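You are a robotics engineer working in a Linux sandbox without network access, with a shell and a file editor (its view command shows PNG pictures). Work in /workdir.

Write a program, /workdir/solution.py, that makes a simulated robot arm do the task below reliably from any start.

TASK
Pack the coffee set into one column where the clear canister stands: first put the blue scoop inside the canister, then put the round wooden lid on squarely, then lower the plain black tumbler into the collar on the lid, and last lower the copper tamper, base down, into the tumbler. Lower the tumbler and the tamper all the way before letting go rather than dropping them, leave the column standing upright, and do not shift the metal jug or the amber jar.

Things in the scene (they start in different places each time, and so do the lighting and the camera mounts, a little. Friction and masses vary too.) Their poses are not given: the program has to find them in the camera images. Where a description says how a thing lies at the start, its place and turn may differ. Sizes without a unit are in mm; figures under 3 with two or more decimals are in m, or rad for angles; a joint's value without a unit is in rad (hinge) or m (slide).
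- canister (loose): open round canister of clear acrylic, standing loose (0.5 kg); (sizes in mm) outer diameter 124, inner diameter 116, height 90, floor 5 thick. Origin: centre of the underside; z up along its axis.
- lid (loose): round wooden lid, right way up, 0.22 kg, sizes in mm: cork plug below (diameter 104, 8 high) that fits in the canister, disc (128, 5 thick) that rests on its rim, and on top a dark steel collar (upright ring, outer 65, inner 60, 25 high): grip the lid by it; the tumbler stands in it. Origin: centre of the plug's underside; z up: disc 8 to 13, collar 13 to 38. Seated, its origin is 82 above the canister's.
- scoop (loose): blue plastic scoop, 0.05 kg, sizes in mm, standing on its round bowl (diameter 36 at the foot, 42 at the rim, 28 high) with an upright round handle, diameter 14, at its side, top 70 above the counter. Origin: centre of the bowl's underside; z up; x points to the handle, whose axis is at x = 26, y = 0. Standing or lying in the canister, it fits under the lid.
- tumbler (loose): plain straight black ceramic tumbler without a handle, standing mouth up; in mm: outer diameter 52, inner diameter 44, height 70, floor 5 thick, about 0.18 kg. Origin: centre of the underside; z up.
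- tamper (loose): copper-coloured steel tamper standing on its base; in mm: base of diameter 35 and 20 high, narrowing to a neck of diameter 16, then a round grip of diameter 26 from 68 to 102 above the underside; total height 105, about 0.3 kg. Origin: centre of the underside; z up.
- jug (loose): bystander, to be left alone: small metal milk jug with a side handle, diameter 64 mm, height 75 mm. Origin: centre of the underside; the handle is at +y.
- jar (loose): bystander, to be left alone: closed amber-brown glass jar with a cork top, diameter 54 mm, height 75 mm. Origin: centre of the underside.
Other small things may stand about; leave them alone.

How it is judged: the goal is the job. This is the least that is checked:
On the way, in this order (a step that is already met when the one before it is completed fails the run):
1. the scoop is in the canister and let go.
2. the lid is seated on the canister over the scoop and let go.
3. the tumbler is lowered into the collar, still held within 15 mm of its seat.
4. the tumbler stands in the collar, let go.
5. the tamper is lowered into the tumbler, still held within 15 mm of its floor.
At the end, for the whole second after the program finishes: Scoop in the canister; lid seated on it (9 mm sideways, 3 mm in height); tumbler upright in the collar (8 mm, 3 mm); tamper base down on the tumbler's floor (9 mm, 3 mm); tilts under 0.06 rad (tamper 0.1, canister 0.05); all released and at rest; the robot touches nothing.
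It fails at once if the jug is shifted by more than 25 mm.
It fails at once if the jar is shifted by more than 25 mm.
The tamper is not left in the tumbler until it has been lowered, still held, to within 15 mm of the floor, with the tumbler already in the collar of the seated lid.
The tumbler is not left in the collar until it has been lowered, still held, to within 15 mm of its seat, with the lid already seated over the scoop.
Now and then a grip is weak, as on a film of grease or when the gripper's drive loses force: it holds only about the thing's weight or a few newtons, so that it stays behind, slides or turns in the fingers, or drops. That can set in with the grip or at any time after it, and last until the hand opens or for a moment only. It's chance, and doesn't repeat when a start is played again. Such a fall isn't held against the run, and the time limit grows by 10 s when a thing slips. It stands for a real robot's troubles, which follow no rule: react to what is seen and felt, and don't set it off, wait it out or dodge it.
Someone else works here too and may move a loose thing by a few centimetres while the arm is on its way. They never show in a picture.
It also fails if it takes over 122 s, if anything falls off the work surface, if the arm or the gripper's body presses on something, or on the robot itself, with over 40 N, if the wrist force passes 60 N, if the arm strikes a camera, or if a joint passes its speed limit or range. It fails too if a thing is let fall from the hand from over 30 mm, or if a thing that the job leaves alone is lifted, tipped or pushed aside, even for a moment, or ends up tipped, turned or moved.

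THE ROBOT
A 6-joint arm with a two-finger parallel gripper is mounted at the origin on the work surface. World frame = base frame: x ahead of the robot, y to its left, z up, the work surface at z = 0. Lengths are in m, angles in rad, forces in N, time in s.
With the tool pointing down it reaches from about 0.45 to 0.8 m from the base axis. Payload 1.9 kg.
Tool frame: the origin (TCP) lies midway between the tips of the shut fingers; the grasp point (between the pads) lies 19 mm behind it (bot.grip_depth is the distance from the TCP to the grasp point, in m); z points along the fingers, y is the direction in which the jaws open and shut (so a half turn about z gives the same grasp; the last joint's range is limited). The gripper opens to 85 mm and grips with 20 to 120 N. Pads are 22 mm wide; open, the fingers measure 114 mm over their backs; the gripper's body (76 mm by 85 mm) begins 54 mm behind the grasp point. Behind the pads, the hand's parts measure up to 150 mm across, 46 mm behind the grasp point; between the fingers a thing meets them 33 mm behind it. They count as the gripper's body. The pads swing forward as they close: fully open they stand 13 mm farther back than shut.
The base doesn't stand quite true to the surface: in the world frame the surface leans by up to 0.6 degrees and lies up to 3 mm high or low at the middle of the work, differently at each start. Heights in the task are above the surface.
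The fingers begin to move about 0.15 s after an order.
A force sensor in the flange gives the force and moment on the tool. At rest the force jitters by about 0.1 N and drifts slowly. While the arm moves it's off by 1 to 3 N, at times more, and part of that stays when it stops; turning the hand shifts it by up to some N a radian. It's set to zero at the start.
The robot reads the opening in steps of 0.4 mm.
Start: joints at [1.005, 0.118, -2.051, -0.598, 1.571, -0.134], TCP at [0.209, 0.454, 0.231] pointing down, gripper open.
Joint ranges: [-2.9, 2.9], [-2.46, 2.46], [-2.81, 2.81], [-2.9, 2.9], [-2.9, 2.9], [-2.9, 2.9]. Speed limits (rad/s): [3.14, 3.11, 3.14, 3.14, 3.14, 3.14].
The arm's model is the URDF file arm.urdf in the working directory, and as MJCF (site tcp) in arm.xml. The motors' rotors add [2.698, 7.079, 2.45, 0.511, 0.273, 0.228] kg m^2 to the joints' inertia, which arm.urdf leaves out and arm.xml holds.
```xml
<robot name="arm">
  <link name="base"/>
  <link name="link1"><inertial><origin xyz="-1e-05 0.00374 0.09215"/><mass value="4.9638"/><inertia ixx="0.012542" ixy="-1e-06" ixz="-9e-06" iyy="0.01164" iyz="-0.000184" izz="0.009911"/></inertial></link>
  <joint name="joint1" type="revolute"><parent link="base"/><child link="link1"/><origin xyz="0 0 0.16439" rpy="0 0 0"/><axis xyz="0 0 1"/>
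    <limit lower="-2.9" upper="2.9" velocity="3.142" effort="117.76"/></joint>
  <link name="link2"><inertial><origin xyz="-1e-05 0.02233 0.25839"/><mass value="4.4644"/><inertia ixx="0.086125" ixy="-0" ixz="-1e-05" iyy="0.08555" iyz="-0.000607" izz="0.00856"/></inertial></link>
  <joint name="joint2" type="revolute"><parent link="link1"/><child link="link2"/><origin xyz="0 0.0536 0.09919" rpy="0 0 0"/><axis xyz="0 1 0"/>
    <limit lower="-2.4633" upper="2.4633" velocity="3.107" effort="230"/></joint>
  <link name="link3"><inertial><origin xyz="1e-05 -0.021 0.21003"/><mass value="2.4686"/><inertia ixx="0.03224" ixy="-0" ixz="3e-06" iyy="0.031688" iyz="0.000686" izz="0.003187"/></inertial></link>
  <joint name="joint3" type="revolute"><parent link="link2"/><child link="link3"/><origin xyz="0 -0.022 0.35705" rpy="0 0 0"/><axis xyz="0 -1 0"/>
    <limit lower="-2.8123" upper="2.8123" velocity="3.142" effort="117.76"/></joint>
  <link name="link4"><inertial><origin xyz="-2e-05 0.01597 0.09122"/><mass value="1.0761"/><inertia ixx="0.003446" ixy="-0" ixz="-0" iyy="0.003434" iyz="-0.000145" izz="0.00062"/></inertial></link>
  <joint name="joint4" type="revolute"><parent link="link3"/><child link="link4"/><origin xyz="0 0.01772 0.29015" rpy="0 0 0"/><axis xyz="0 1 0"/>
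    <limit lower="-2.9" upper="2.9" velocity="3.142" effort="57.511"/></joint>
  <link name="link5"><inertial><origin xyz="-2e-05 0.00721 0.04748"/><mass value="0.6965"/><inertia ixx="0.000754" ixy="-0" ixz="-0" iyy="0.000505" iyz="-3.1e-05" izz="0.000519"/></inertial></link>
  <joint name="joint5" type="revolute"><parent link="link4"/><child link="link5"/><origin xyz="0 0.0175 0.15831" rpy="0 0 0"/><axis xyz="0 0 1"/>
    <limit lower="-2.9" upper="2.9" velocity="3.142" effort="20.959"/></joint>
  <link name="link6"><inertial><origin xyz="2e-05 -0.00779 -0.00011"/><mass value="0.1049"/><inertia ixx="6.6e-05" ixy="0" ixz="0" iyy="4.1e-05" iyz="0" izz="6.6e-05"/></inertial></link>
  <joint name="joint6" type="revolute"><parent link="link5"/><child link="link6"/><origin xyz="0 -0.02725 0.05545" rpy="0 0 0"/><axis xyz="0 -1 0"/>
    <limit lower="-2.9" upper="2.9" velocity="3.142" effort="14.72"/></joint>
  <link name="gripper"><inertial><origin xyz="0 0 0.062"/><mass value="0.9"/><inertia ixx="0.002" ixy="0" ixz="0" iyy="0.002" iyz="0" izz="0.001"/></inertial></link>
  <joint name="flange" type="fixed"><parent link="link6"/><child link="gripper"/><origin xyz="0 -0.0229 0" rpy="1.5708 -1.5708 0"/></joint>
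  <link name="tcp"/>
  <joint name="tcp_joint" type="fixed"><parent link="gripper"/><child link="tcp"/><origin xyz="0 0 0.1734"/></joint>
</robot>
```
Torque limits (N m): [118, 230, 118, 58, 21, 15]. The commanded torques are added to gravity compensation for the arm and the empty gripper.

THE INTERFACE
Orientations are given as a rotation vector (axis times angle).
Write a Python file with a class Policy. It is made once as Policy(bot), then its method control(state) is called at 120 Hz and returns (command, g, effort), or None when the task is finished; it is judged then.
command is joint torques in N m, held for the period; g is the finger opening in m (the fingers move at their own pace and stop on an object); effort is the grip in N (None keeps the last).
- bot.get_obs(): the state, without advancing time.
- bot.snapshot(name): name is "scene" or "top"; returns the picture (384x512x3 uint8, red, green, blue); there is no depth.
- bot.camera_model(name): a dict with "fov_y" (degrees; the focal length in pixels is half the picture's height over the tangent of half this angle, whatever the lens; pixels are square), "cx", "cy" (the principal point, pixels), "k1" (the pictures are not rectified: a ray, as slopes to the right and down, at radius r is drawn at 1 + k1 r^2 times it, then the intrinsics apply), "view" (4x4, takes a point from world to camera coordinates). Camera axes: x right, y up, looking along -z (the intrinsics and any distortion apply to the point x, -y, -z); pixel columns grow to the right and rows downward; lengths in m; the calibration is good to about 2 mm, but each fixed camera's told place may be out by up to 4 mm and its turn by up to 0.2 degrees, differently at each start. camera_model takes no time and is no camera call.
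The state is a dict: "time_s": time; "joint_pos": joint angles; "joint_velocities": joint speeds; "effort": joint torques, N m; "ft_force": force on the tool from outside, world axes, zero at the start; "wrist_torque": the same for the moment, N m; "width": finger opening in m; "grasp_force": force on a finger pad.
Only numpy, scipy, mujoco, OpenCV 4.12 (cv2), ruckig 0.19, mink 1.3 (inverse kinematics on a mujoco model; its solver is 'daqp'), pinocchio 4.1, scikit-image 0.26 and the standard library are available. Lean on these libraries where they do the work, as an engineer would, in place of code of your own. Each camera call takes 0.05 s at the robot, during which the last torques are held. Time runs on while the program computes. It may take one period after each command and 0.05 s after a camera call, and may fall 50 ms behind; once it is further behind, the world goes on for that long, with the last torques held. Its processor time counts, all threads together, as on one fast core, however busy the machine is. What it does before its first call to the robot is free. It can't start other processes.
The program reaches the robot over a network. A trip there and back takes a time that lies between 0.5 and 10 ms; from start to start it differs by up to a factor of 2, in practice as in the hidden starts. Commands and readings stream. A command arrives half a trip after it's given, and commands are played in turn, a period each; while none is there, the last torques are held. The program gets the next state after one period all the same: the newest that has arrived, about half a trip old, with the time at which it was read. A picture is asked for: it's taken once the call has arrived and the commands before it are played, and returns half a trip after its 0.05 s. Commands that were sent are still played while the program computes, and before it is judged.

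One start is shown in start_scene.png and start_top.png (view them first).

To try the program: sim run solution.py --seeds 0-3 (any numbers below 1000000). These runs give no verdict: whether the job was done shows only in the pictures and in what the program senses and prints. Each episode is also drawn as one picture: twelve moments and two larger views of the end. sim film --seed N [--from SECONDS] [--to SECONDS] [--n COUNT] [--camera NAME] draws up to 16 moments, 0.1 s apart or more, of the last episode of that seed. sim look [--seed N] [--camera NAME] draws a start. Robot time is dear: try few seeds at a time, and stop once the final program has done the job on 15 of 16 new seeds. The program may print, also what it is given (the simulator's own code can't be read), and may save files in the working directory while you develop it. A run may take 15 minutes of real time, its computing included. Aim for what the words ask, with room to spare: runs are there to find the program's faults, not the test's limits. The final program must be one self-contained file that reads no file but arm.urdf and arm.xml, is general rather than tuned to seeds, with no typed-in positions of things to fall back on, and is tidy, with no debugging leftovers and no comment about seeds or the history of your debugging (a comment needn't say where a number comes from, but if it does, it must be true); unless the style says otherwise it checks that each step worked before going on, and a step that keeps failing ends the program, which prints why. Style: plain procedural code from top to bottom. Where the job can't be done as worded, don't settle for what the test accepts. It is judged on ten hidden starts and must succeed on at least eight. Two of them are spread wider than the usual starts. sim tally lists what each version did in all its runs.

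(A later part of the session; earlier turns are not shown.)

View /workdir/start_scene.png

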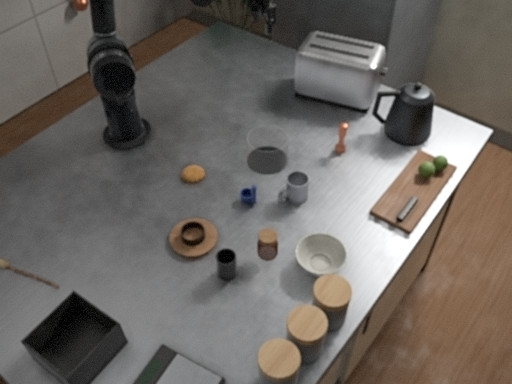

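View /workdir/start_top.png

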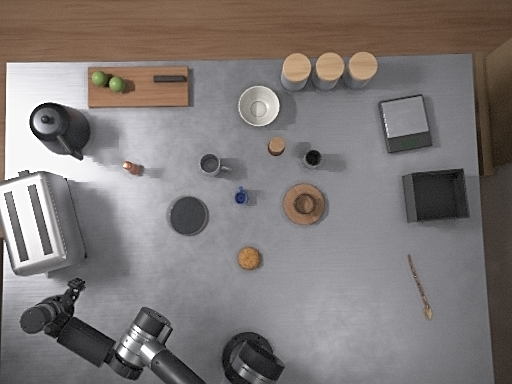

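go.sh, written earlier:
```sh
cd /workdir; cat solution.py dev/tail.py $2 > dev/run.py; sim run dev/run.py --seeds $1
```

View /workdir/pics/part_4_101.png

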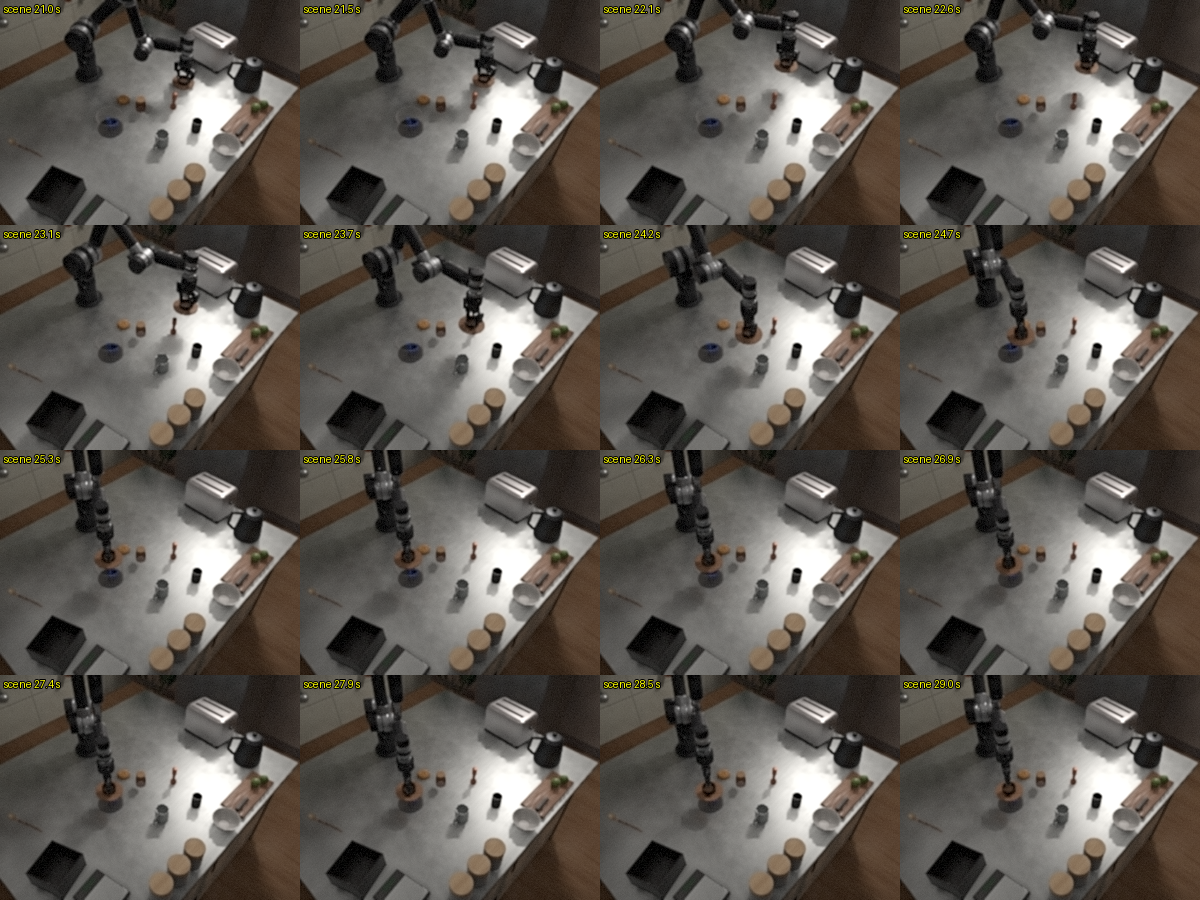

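```bash
cd /workdir && sim run solution.py --seeds 104-109
```

```text
seed 104: ran (76.22 s, 4.18 s of it while the program computed)
  peaks (forces smoothed over 0.04 s; joint_speed as a share of its limit): {'wrist_N': 11.96, 'joint_speed': 0.61}
  printed:
    Trying again: the scoop is slipping.
    The coffee set is packed.
seed 105: ran (64.73 s, 2.41 s of it while the program computed)
  peaks (forces smoothed over 0.04 s; joint_speed as a share of its limit): {'wrist_N': 17.92, 'joint_speed': 0.61}; upsets: ['scoop was moved 29 mm at 3.7 s']
  printed:
    The scoop has been moved.
    The coffee set is packed.
seed 106: ran (62.8 s, 1.58 s of it while the program computed)
  peaks (forces smoothed over 0.04 s; joint_speed as a share of its limit): {'wrist_N': 17.09, 'joint_speed': 0.61}
  printed:
    The coffee set is packed.
seed 107: ran (66.8 s, 2.26 s of it while the program computed)
  peaks (forces smoothed over 0.04 s; joint_speed as a share of its limit): {'wrist_N': 18.35, 'joint_speed': 0.61}
  printed:
    The grip on the lid is weak; gripping again.
    The coffee set is packed.
seed 108: ran (66.83 s, 3.01 s of it while the program computed)
  peaks (forces smoothed over 0.04 s; joint_speed as a share of its limit): {'wrist_N': 18.11, 'joint_speed': 0.61}; upsets: ['scoop was moved 27 mm at 3.6 s']
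  printed:
    The scoop has been moved.
    Trying again: the lid may not be seated.
    The coffee set is packed.
seed 109: ran (69.76 s, 2.63 s of it while the program computed)
  peaks (forces smoothed over 0.04 s; joint_speed as a share of its limit): {'wrist_N': 12.11, 'joint_speed': 0.61}
  printed:
    Trying again: the lid may not be seated.
    The coffee set is packed.
seed 104 drawn, picture: /workdir/pics/film_67_104.png
seed 105 drawn, picture: /workdir/pics/film_67_105.png
seed 106 drawn, picture: /workdir/pics/film_67_106.png
seed 107 drawn, picture: /workdir/pics/film_67_107.png
seed 108 drawn, picture: /workdir/pics/film_67_108.png
seed 109 drawn, picture: /workdir/pics/film_67_109.png
6 run
```

View /workdir/pics/film_67_104.png

View /workdir/pics/film_67_105.png

View /workdir/pics/film_67_106.png

View /workdir/pics/film_67_107.png

View /workdir/pics/film_67_108.png

View /workdir/pics/film_67_109.png

```bash
cd /workdir && sim tally | tail -1
```

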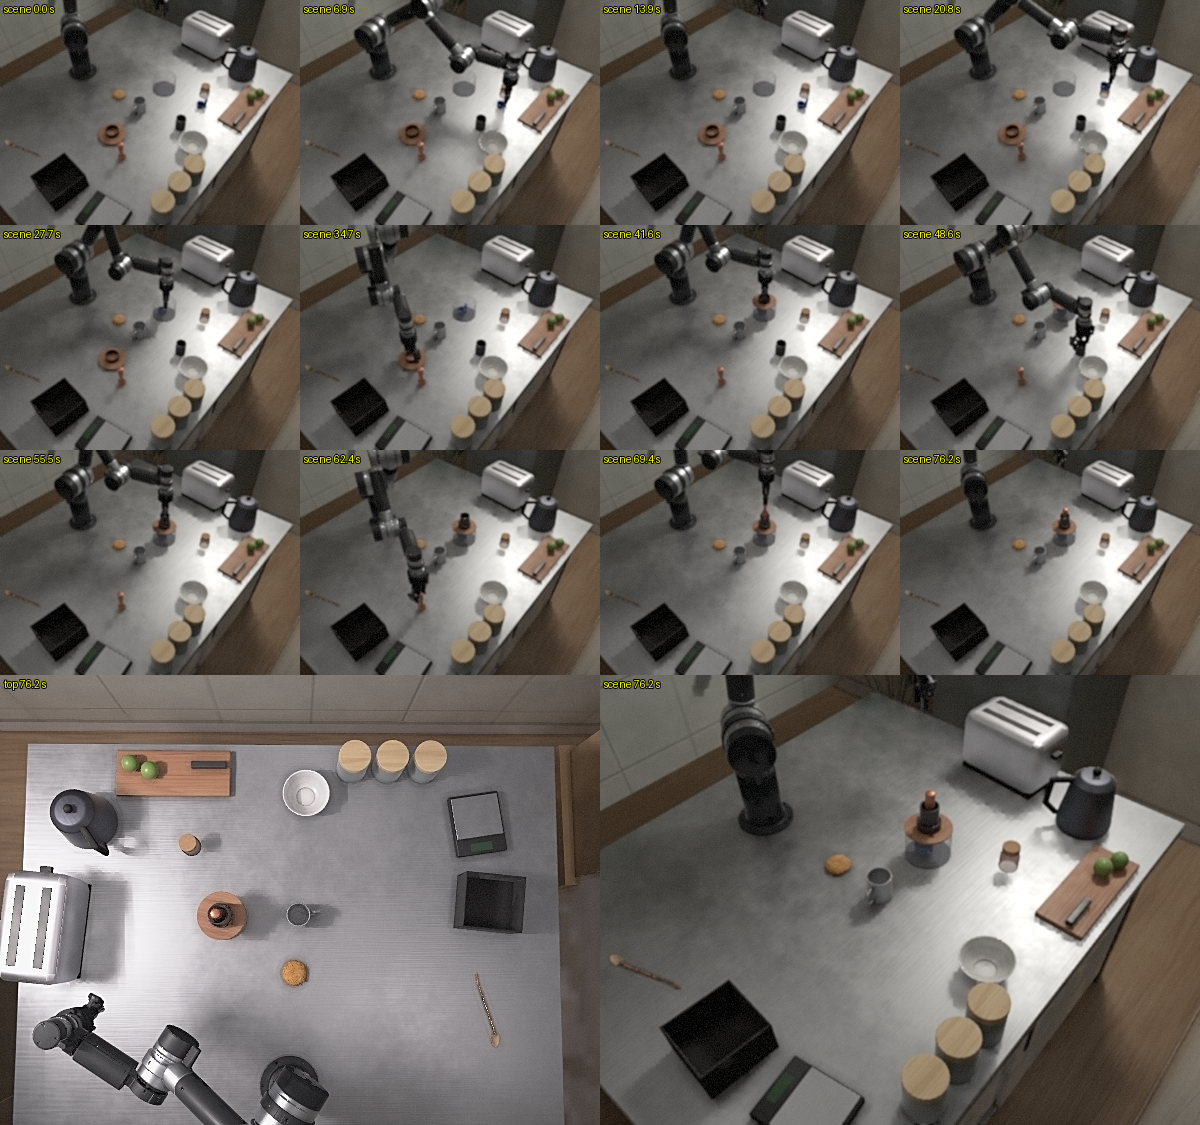

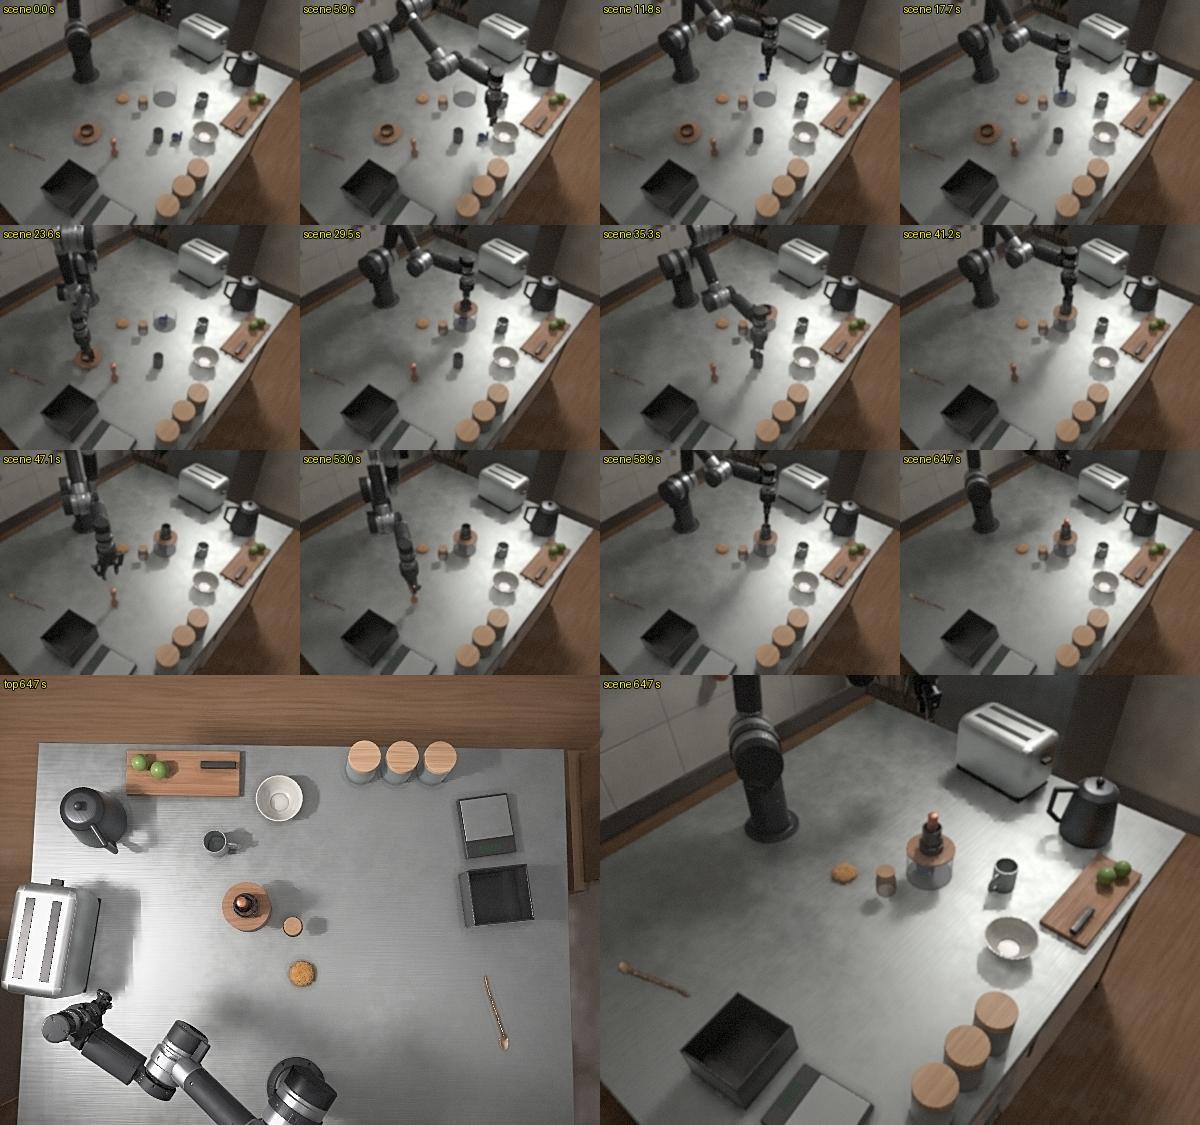

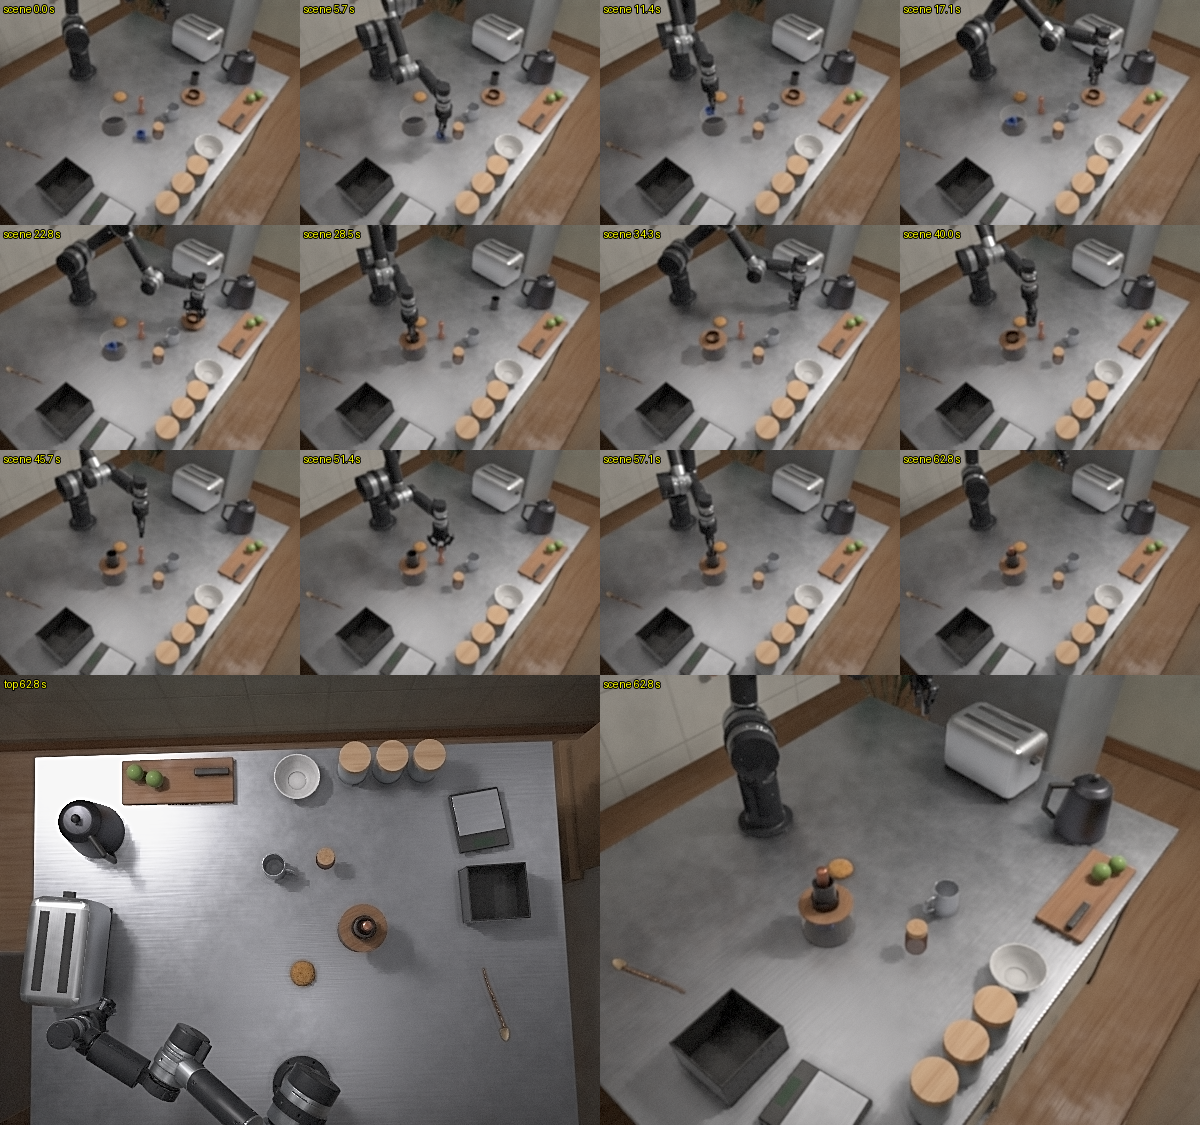

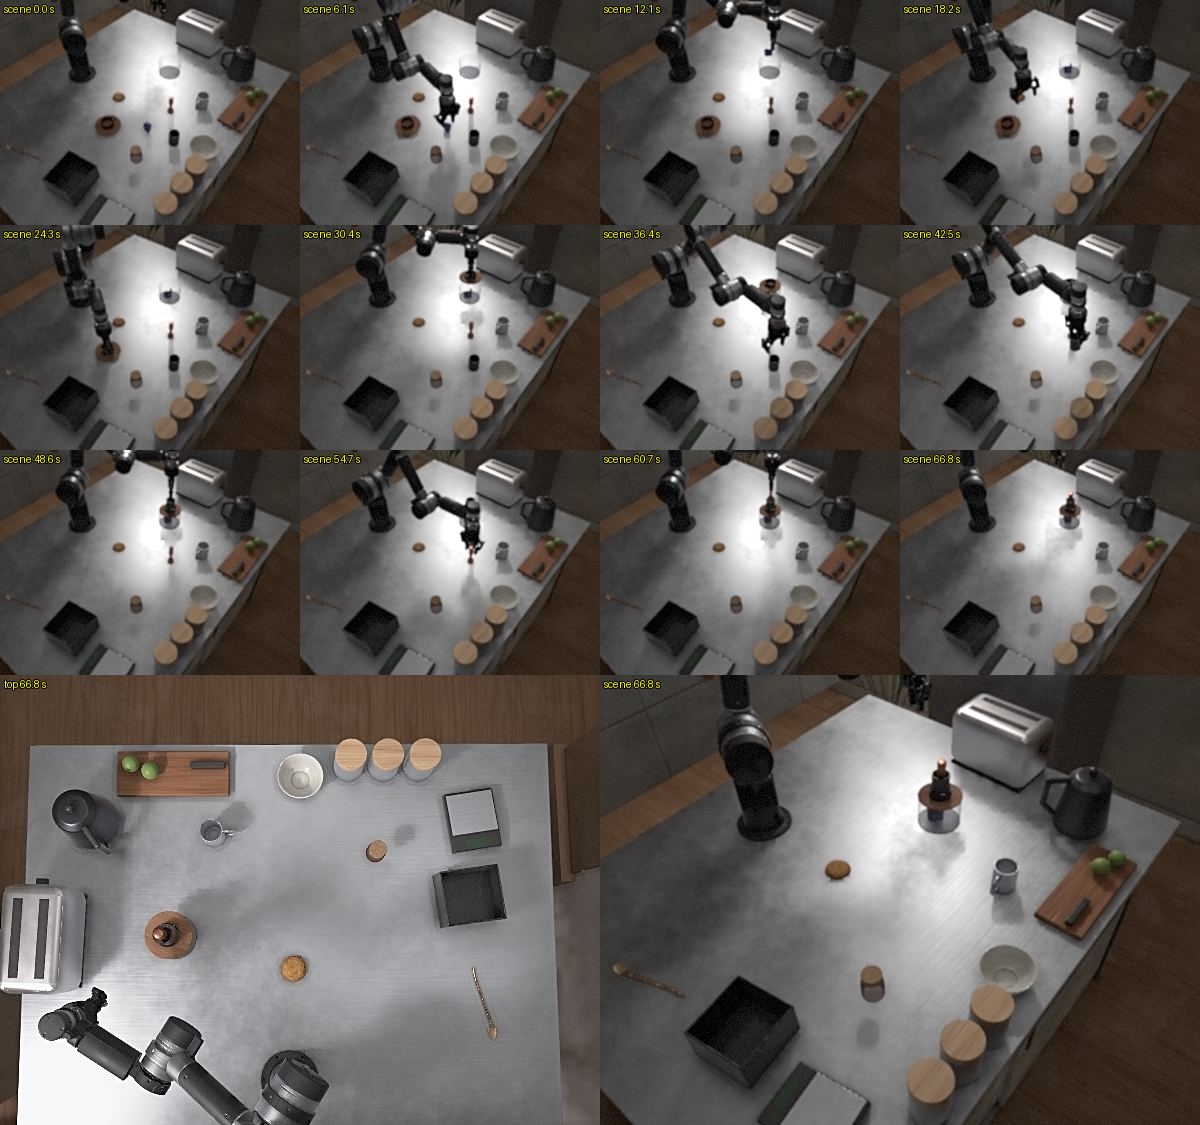

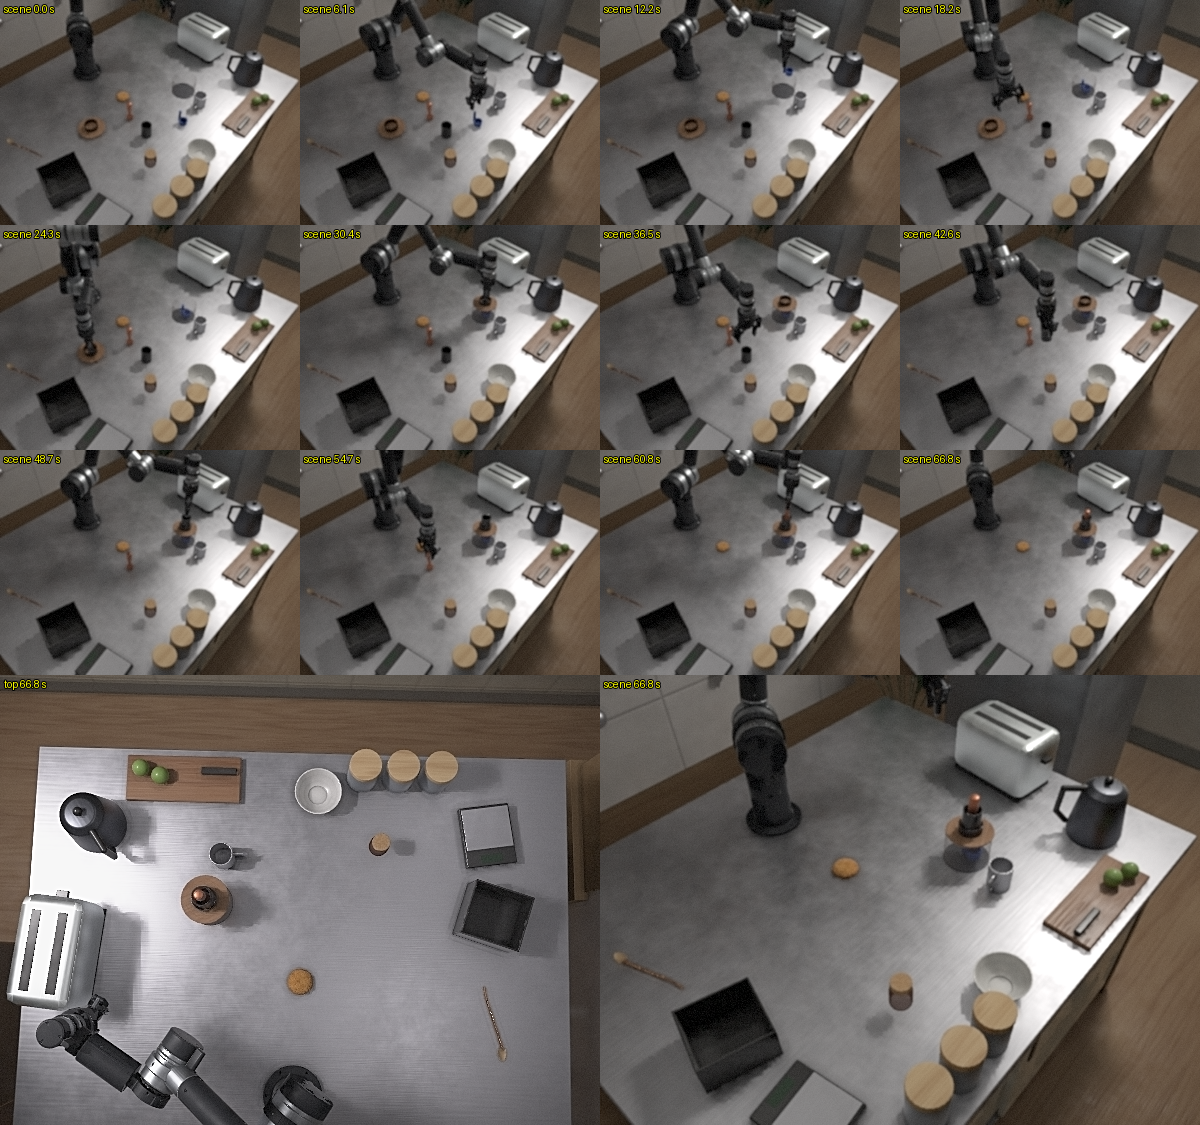

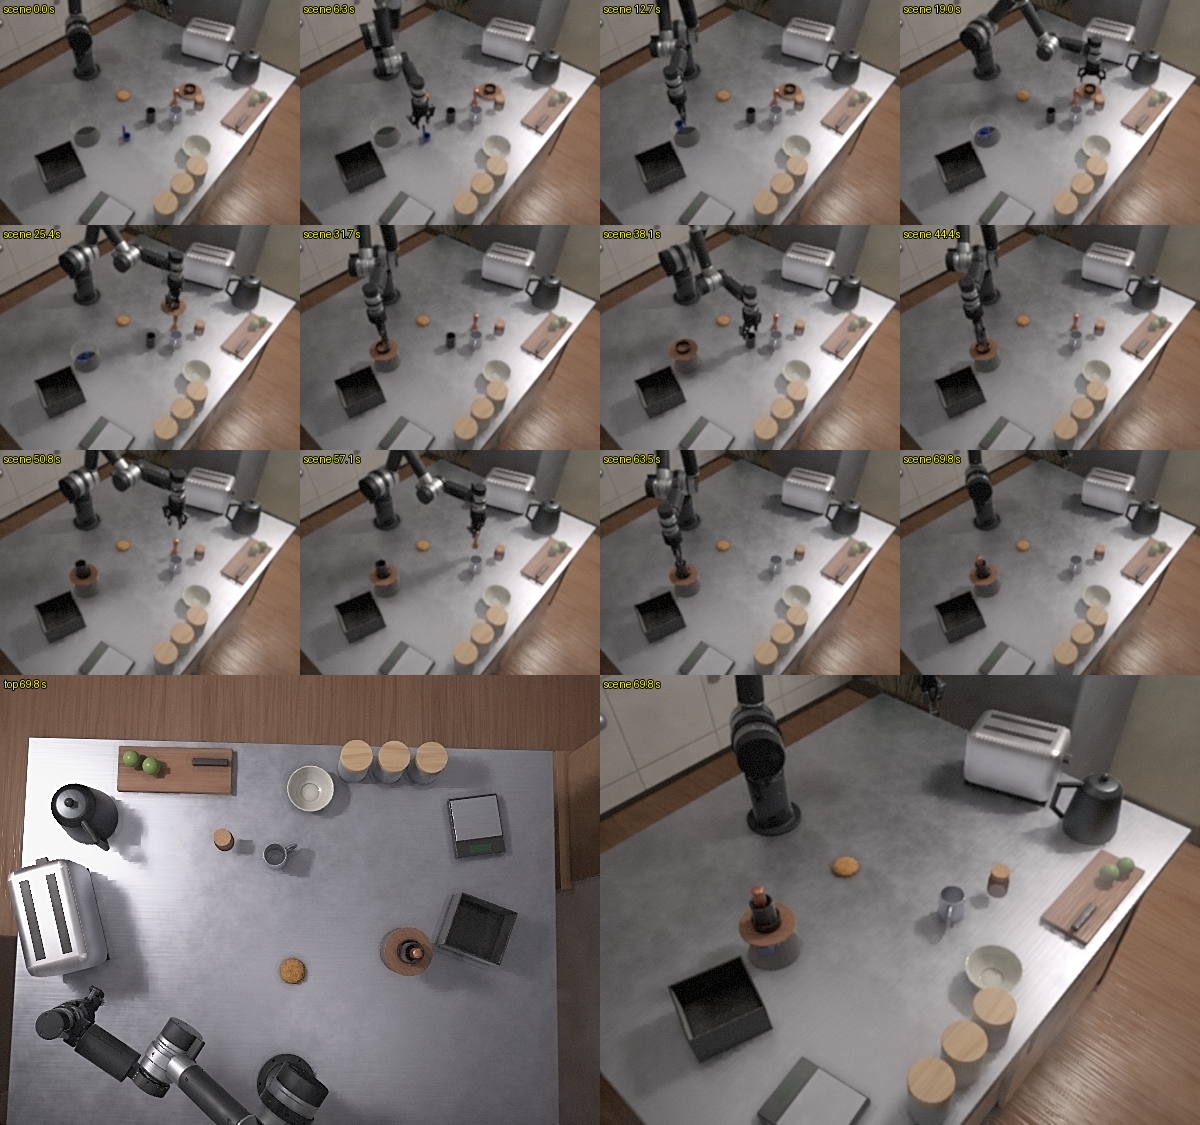

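```text
version 24, solution.py as it stands: 10 runs, on seeds 100-109; peak wrist force 22 N, highest fall 0 mm, largest shift of a thing to be left alone 0 mm
```

```bash
cd /workdir && cat dev/tail.py; ls logs | head -50; python -c "
import cv2,numpy as np
out=[]
for f,(x,y) in (('pics/film_67_109.png',(770,930)),('pics/film_67_108.png',(968,835)),('pics/film_61_101.png',(818,910)),('pics/film_61_103.png',(802,935))):
    im=cv2.imread(f); out.append(cv2.resize(im[y-55:y+50,x-45:x+45],None,fx=4,fy=4,interpolation=cv2.INTER_CUBIC))
cv2.imwrite('dev/zoom.png',np.clip(np.hstack(out)*1.5,0,255))"
```

View /workdir/dev/zoom.png

```text

import pickle as _pk, copy as _cp
np.set_printoptions(precision=2, suppress=True, linewidth=220, legacy='1.25')
_LOG=dict(st=[],looks=[],notes=[])
def _f(w):
    if isinstance(w,float): return '%.3f'%w
    if isinstance(w,dict): return ' '.join(k+':'+_f(v) for k,v in w.items())
    if isinstance(w,tuple): return ' '.join(map(_f,w))
    return str(w)
def note(*w): _LOG['notes'].append('%.2f '%rig.state['time_s']+' '.join(map(_f,w)))
_print=print
def print(*w): note('PRINT',*w); _print('%.1f'%rig.state['time_s'],*w)
_con=contrasts
_pics=[]
def contrasts(p):
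    _pics.append(np.round(p).astype('uint8')); return _con(p)
_look=look
def look(*a):
    yield from _look(*a)
    _LOG['looks'].append(_cp.deepcopy(dict(pics=_pics[-2:],state=rig.state,fix=rig.fix,things=rig.things,held=rig.held,packed=rig.packed)))
_P=Policy
class Policy(_P):
    def control(s,st):
        try: c=_P.control(s,st)
        except Exception:
            import traceback; _print(traceback.format_exc()); c=None
        _LOG['st'].append(np.r_[st['time_s'],st['joint_pos'],rig.goal,st['ft_force'],st['wrist_torque'],st['width'],st['grasp_force'],rig.opening])
        if c is None or st['time_s']>120.5:
            c=None
            _LOG['told']=rig.told; _LOG['st']=np.array(_LOG['st'])
            key='%05d'%(int(abs(rig.told['top']['view'][0][3])*1e6)%100000)
            _pk.dump(_LOG,open('logs/%s.pkl'%key,'wb')); open('logs/%s.txt'%key,'w').write('\n'.join(_LOG['notes'])+'\n'); _print('log',key)
        return c
01109.pkl
01109.txt
13613.pkl
13613.txt
17451.pkl
17451.txt
25371.pkl
25371.txt
27526.pkl
27526.txt
34022.pkl
34022.txt
[ WARN:0@0.213] global loadsave.cpp:1063 imwrite_ Unsupported depth image for selected encoder is fallbacked to CV_8U.
```

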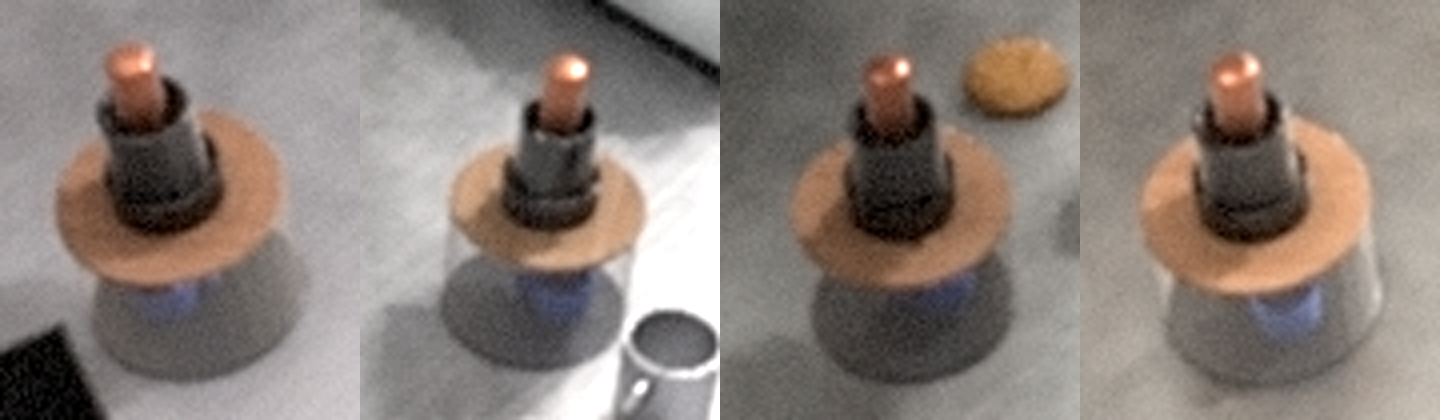

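```bash
cd /workdir && cat > dev/touch.py <<'EOF'

_lis=lower_into_seat
def lower_into_seat(name):
    r = yield from _lis(name)
    job, base = JOBS[name], rig.things[JOBS[name].on]
    print('contact', name, r, 'err mm %.1f'%(1e3*((held_pose().p - base.p) @ surface_frame()[:, 2]-job.seat)), 'held', rig.held.p*1e3, 'tcp', tool_pose().p*1e3, 'base', base.p*1e3, 'surf', rig.fix[12:]*1e3)
    return r
_fs=follow_slide
def follow_slide(name):
    b=rig.held.p.copy(); r=_fs(name); print('slide',name,(rig.held.p-b)*1e3); return r
_tk=take
def take(name,centred=False):
    yield from _tk(name,centred); print('took',name,tool_pose().p*1e3,rig.held.p*1e3,rig.fix[12:]*1e3)
EOF
sh dev/go.sh 108-109 dev/touch.py
```

```text
seed 108: ran (66.43 s, 2.65 s of it while the program computed)
  peaks (forces smoothed over 0.04 s; joint_speed as a share of its limit): {'wrist_N': 17.36, 'joint_speed': 0.61}; upsets: ['scoop was moved 27 mm at 3.2 s']
  printed:
    4.0 The scoop has been moved.
    8.3 took scoop [609.33  37.96  52.85] [24.91  6.4  47.34] [0.56 3.13 0.44]
    10.9 slide scoop [0.6 0.  0. ]
    15.1 contact scoop True err mm -0.6 held [25.51  6.4  47.34] tcp [502.63 240.14  52.21] base [510.3  242.6    0.54] surf [0.56 3.13 0.44]
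    24.1 took lid [ 344.09 -263.53   18.34] [ 0.06 -0.19 13.72] [ 0.91  2.74 -0.31]
    27.9 slide lid [0. 0. 0.]
    30.0 contact lid False err mm 3.1 held [ 0.06 -0.19 13.72] tcp [513.7  242.97  99.54] base [513.54 242.99   0.74] surf [ 0.91  2.74 -0.31]
    31.2 Trying again: the lid may not be seated.
    41.0 took tumbler [ 564.1  -113.12   43.99] [ 0.02 -0.2  38.03] [ 0.91  2.74 -0.31]
    44.2 slide tumbler [0. 0. 0.]
    46.9 contact tumbler True err mm 0.9 held [ 0.02 -0.2  38.03] tcp [514.22 241.47 134.65] base [514.18 241.56  82.74] surf [ 0.91  2.74 -0.31]
    55.0 took tamper [432.66 -90.19  79.97] [ 0.07 -0.02 75.01] [ 0.91  2.74 -0.31]
    58.5 slide tamper [0. 0. 0.]
    61.8 contact tamper True err mm 0.3 held [ 0.07 -0.02 75.01] tcp [514.26 241.51 176.96] base [514.28 241.63  96.62] surf [ 0.91  2.74 -0.31]
    64.8 The coffee set is packed.
    log 21657
seed 109: ran (68.78 s, 1.62 s of it while the program computed)
  peaks (forces smoothed over 0.04 s; joint_speed as a share of its limit): {'wrist_N': 11.97, 'joint_speed': 0.61}
  printed:
    7.0 took scoop [ 492.03 -194.96   53.34] [25.93  1.07 47.17] [ 1.03 -0.27 -1.97]
    9.5 slide scoop [-0.3  0.   0. ]
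    13.6 contact scoop True err mm -0.6 held [25.63  1.07 47.17] tcp [ 367.95 -309.76   53.28] base [ 364.  -316.3    1.7] surf [ 1.03 -0.27 -1.97]
    22.7 took lid [556.35 247.71  19.01] [-0.31 -0.12 14.9 ] [ 0.61 -0.1  -2.08]
    26.8 slide lid [0. 0. 0.]
    28.8 contact lid False err mm 3.2 held [-0.31 -0.12 14.9 ] tcp [ 363.23 -314.4   101.43] base [ 363.08 -313.85    1.28] surf [ 0.61 -0.1  -2.08]
    29.9 Trying again: the lid may not be seated.
    40.6 took tumbler [521.92 -36.01  43.39] [ 0.07 -0.17 38.19] [ 0.61 -0.1  -2.08]
    43.8 slide tumbler [0. 0. 0.]
    46.4 contact tumbler True err mm 2.0 held [ 0.07 -0.17 38.19] tcp [ 359.94 -313.63  136.44] base [ 359.7  -313.39   83.28] surf [ 0.61 -0.1  -2.08]
    55.6 took tamper [545.54 127.43  79.45] [-0.12 -0.06 75.17] [ 0.61 -0.1  -2.08]
    59.6 slide tamper [0. 0. 0.]
    63.0 contact tamper True err mm -0.4 held [-0.12 -0.06 75.17] tcp [ 359.88 -313.66  178.06] base [ 359.86 -313.59   98.25] surf [ 0.61 -0.1  -2.08]
    67.2 The coffee set is packed.
    log 45949
seed 108 drawn, picture: /workdir/pics/film_69_108.png
seed 109 drawn, picture: /workdir/pics/film_69_109.png
2 run
```

```bash
cd /workdir && cp dev/touch.py dev/lean.py && cat >> dev/lean.py <<'EOF'
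_tk2=take
_once=[]
def take(name,centred=False):
    yield from _tk2(name,centred)
    if name=='lid' and not _once:
        _once.append(1); rig.held.p[2]-=0.0025
_otr=off_the_rim
def off_the_rim():
    h=held_pose().p-rig.things['canister'].p
    r=yield from _otr(); print('rim',h*1e3,r); return r
EOF
sh dev/go.sh 109 dev/lean.py
```

```text
seed 109: ran (101.07 s, 1.73 s of it while the program computed)
  peaks (forces smoothed over 0.04 s; joint_speed as a share of its limit): {'wrist_N': 17.0, 'joint_speed': 0.61}
  printed:
    7.1 took scoop [ 492.02 -195.     53.34] [25.93  1.1  47.18] [ 1.03 -0.27 -1.97]
    9.6 slide scoop [-0.3  0.   0. ]
    13.7 contact scoop True err mm -0.6 held [25.63  1.1  47.18] tcp [ 368.11 -309.6    53.29] base [ 364.  -316.3    1.7] surf [ 1.03 -0.27 -1.97]
    22.8 took lid [556.36 247.7   19.01] [-0.35 -0.15 14.94] [ 0.62 -0.11 -2.09]
    26.9 slide lid [0. 0. 0.]
    30.0 rim [ 0.36 -0.15 87.9 ] [-0.89  0.46 -0.  ]
    30.1 slide lid [0. 0. 0.]
    33.6 rim [-2.99  1.47 87.73] [-0.88  0.47 -0.  ]
    33.8 slide lid [0. 0. 0.]
    37.0 rim [-6.48  2.9  87.59] [-0.91  0.42 -0.  ]
    37.1 slide lid [0. 0. 0.]
    40.4 rim [-9.8   4.64 87.51] [-0.91  0.41 -0.  ]
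    40.5 slide lid [0. 0. 0.]
    43.6 rim [-12.89   5.56  91.69] [ 1.    0.01 -0.  ]
    43.8 slide lid [0. 0. 0.]
    44.9 Trying again: the lid keeps landing on the rim.
    52.4 The canister has been moved.
    60.4 took lid [ 426.81 -184.27   19.52] [ 0.2  -0.16 14.39] [ 0.62 -0.11 -2.09]
    62.6 slide lid [0. 0. 0.]
    64.8 contact lid True err mm 0.5 held [ 0.2  -0.16 14.39] tcp [ 353.13 -310.74   98.15] base [ 352.95 -310.43    1.29] surf [ 0.62 -0.11 -2.09]
    72.9 took tumbler [522.17 -36.02  43.35] [ 0.06 -0.18 38.2 ] [ 0.62 -0.11 -2.09]
    76.1 slide tumbler [0. 0. 0.]
    78.7 contact tumbler True err mm 0.1 held [ 0.06 -0.18 38.2 ] tcp [ 353.32 -310.81  135.11] base [ 353.1  -310.53   83.76] surf [ 0.62 -0.11 -2.09]
    88.0 took tamper [545.75 127.32  79.39] [-0.13 -0.03 75.18] [ 0.62 -0.11 -2.09]
    92.0 slide tamper [0. 0. 0.]
    95.3 contact tamper True err mm 0.9 held [-0.13 -0.03 75.18] tcp [ 353.21 -310.9   178.03] base [ 353.21 -310.79   96.91] surf [ 0.62 -0.11 -2.09]
    99.5 The coffee set is packed.
    log 45949
seed 109 drawn, picture: /workdir/pics/film_70_109.png
1 run
```

```bash
cd /workdir && python - <<'EOF'
s=open('solution.py').read()
a="    inside = job.rim - 0.0035  # a touch below this height is not on the rim\n"
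b=("    # A touch below this height is not on the rim. After a long carry, an error in the surface's lean\n"
   "    # can make the seat feel several millimetres too high.\n"
   "    inside = max(job.rim - 0.0035, job.seat + 0.0065)\n")
assert s.count(a)==1
open('solution.py','w').write(s.replace(a,b))
EOF
sh dev/go.sh 109 dev/lean.py
```

```text
seed 109: ran (69.33 s, 2.61 s of it while the program computed)
  peaks (forces smoothed over 0.04 s; joint_speed as a share of its limit): {'wrist_N': 10.83, 'joint_speed': 0.61}
  printed:
    8.0 took scoop [ 492.   -194.99   53.33] [25.92  1.1  47.18] [ 1.03 -0.27 -1.97]
    10.5 slide scoop [0.3 0.  0. ]
    14.6 contact scoop True err mm -0.6 held [26.22  1.1  47.18] tcp [ 368.4  -309.11   53.28] base [ 364.  -316.3    1.7] surf [ 1.03 -0.27 -1.97]
    23.7 took lid [556.4  247.68  19.02] [-0.36 -0.12 14.99] [ 0.57 -0.08 -2.1 ]
    27.8 slide lid [0. 0. 0.]
    29.4 contact lid False err mm 5.9 held [-0.36 -0.12 12.49] tcp [ 363.06 -314.03  101.63] base [ 363.07 -313.61    1.24] surf [ 0.57 -0.08 -2.1 ]
    30.6 Trying again: the lid may not be seated.
    41.3 took tumbler [521.77 -35.7   43.27] [ 0.05 -0.12 38.19] [ 0.57 -0.08 -2.1 ]
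    44.4 slide tumbler [0. 0. 0.]
    47.1 contact tumbler True err mm 0.7 held [ 0.05 -0.12 38.19] tcp [ 359.94 -313.02  135.09] base [ 359.69 -312.85   83.24] surf [ 0.57 -0.08 -2.1 ]
    56.3 took tamper [545.51 127.68  79.44] [-0.11 -0.05 75.14] [ 0.57 -0.08 -2.1 ]
    60.2 slide tamper [0. 0. 0.]
    63.5 contact tamper True err mm 1.0 held [-0.11 -0.05 75.14] tcp [ 360.01 -313.04  178.01] base [ 359.9  -313.02   96.9 ] surf [ 0.57 -0.08 -2.1 ]
    67.7 The coffee set is packed.
    log 45949
seed 109 drawn, picture: /workdir/pics/film_71_109.png
1 run
```

```bash
cd /workdir && sim run solution.py --seeds 200-207
```

```text
seed 200: ran (69.21 s, 2.08 s of it while the program computed)
  peaks (forces smoothed over 0.04 s; joint_speed as a share of its limit): {'wrist_N': 12.57, 'joint_speed': 0.61}
  printed:
    The grip on the lid is weak; gripping again.
    The grip on the lid is weak; gripping again.
    The coffee set is packed.
seed 201: ran (77.64 s, 4.1 s of it while the program computed)
  peaks (forces smoothed over 0.04 s; joint_speed as a share of its limit): {'wrist_N': 10.81, 'joint_speed': 0.61}
  printed:
    Trying again: the scoop is slipping.
    The coffee set is packed.
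seed 202: ran (63.09 s, 2.19 s of it while the program computed)
  peaks (forces smoothed over 0.04 s; joint_speed as a share of its limit): {'wrist_N': 12.82, 'joint_speed': 0.61}
  printed:
    The grip on the scoop is weak; gripping again.
    The coffee set is packed.
seed 203: ran (64.37 s, 2.59 s of it while the program computed)
  peaks (forces smoothed over 0.04 s; joint_speed as a share of its limit): {'wrist_N': 15.17, 'joint_speed': 0.61}; upsets: ['scoop was moved 23 mm at 3.4 s']
  printed:
    The scoop has been moved.
    The grip on the scoop is weak; gripping again.
    The coffee set is packed.
seed 204: ran (61.27 s, 2.24 s of it while the program computed)
  peaks (forces smoothed over 0.04 s; joint_speed as a share of its limit): {'wrist_N': 18.69, 'joint_speed': 0.61}
  printed:
    The coffee set is packed.
seed 205: ran (64.02 s, 2.52 s of it while the program computed)
  peaks (forces smoothed over 0.04 s; joint_speed as a share of its limit): {'wrist_N': 13.05, 'joint_speed': 0.61}; upsets: ['scoop was moved 21 mm at 3.1 s']
  printed:
    The scoop has been moved.
    The coffee set is packed.
seed 206: ran (66.95 s, 2.46 s of it while the program computed)
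  peaks (forces smoothed over 0.04 s; joint_speed as a share of its limit): {'wrist_N': 17.57, 'joint_speed': 0.61}; upsets: ['scoop was moved 22 mm at 3.3 s']
  printed:
    The scoop has been moved.
    The grip on the scoop is weak; gripping again.
    The coffee set is packed.
seed 207: ran (62.64 s, 2.45 s of it while the program computed)
  peaks (forces smoothed over 0.04 s; joint_speed as a share of its limit): {'wrist_N': 14.89, 'joint_speed': 0.61}; upsets: ['scoop was moved 16 mm at 3.1 s']
  printed:
    The scoop has been moved.
    The coffee set is packed.
seed 200 drawn, picture: /workdir/pics/film_79_200.png
seed 201 drawn, picture: /workdir/pics/film_79_201.png
seed 202 drawn, picture: /workdir/pics/film_79_202.png
seed 203 drawn, picture: /workdir/pics/film_79_203.png
seed 204 drawn, picture: /workdir/pics/film_79_204.png
seed 205 drawn, picture: /workdir/pics/film_79_205.png
seed 206 drawn, picture: /workdir/pics/film_79_206.png
seed 207 drawn, picture: /workdir/pics/film_79_207.png
8 run
```

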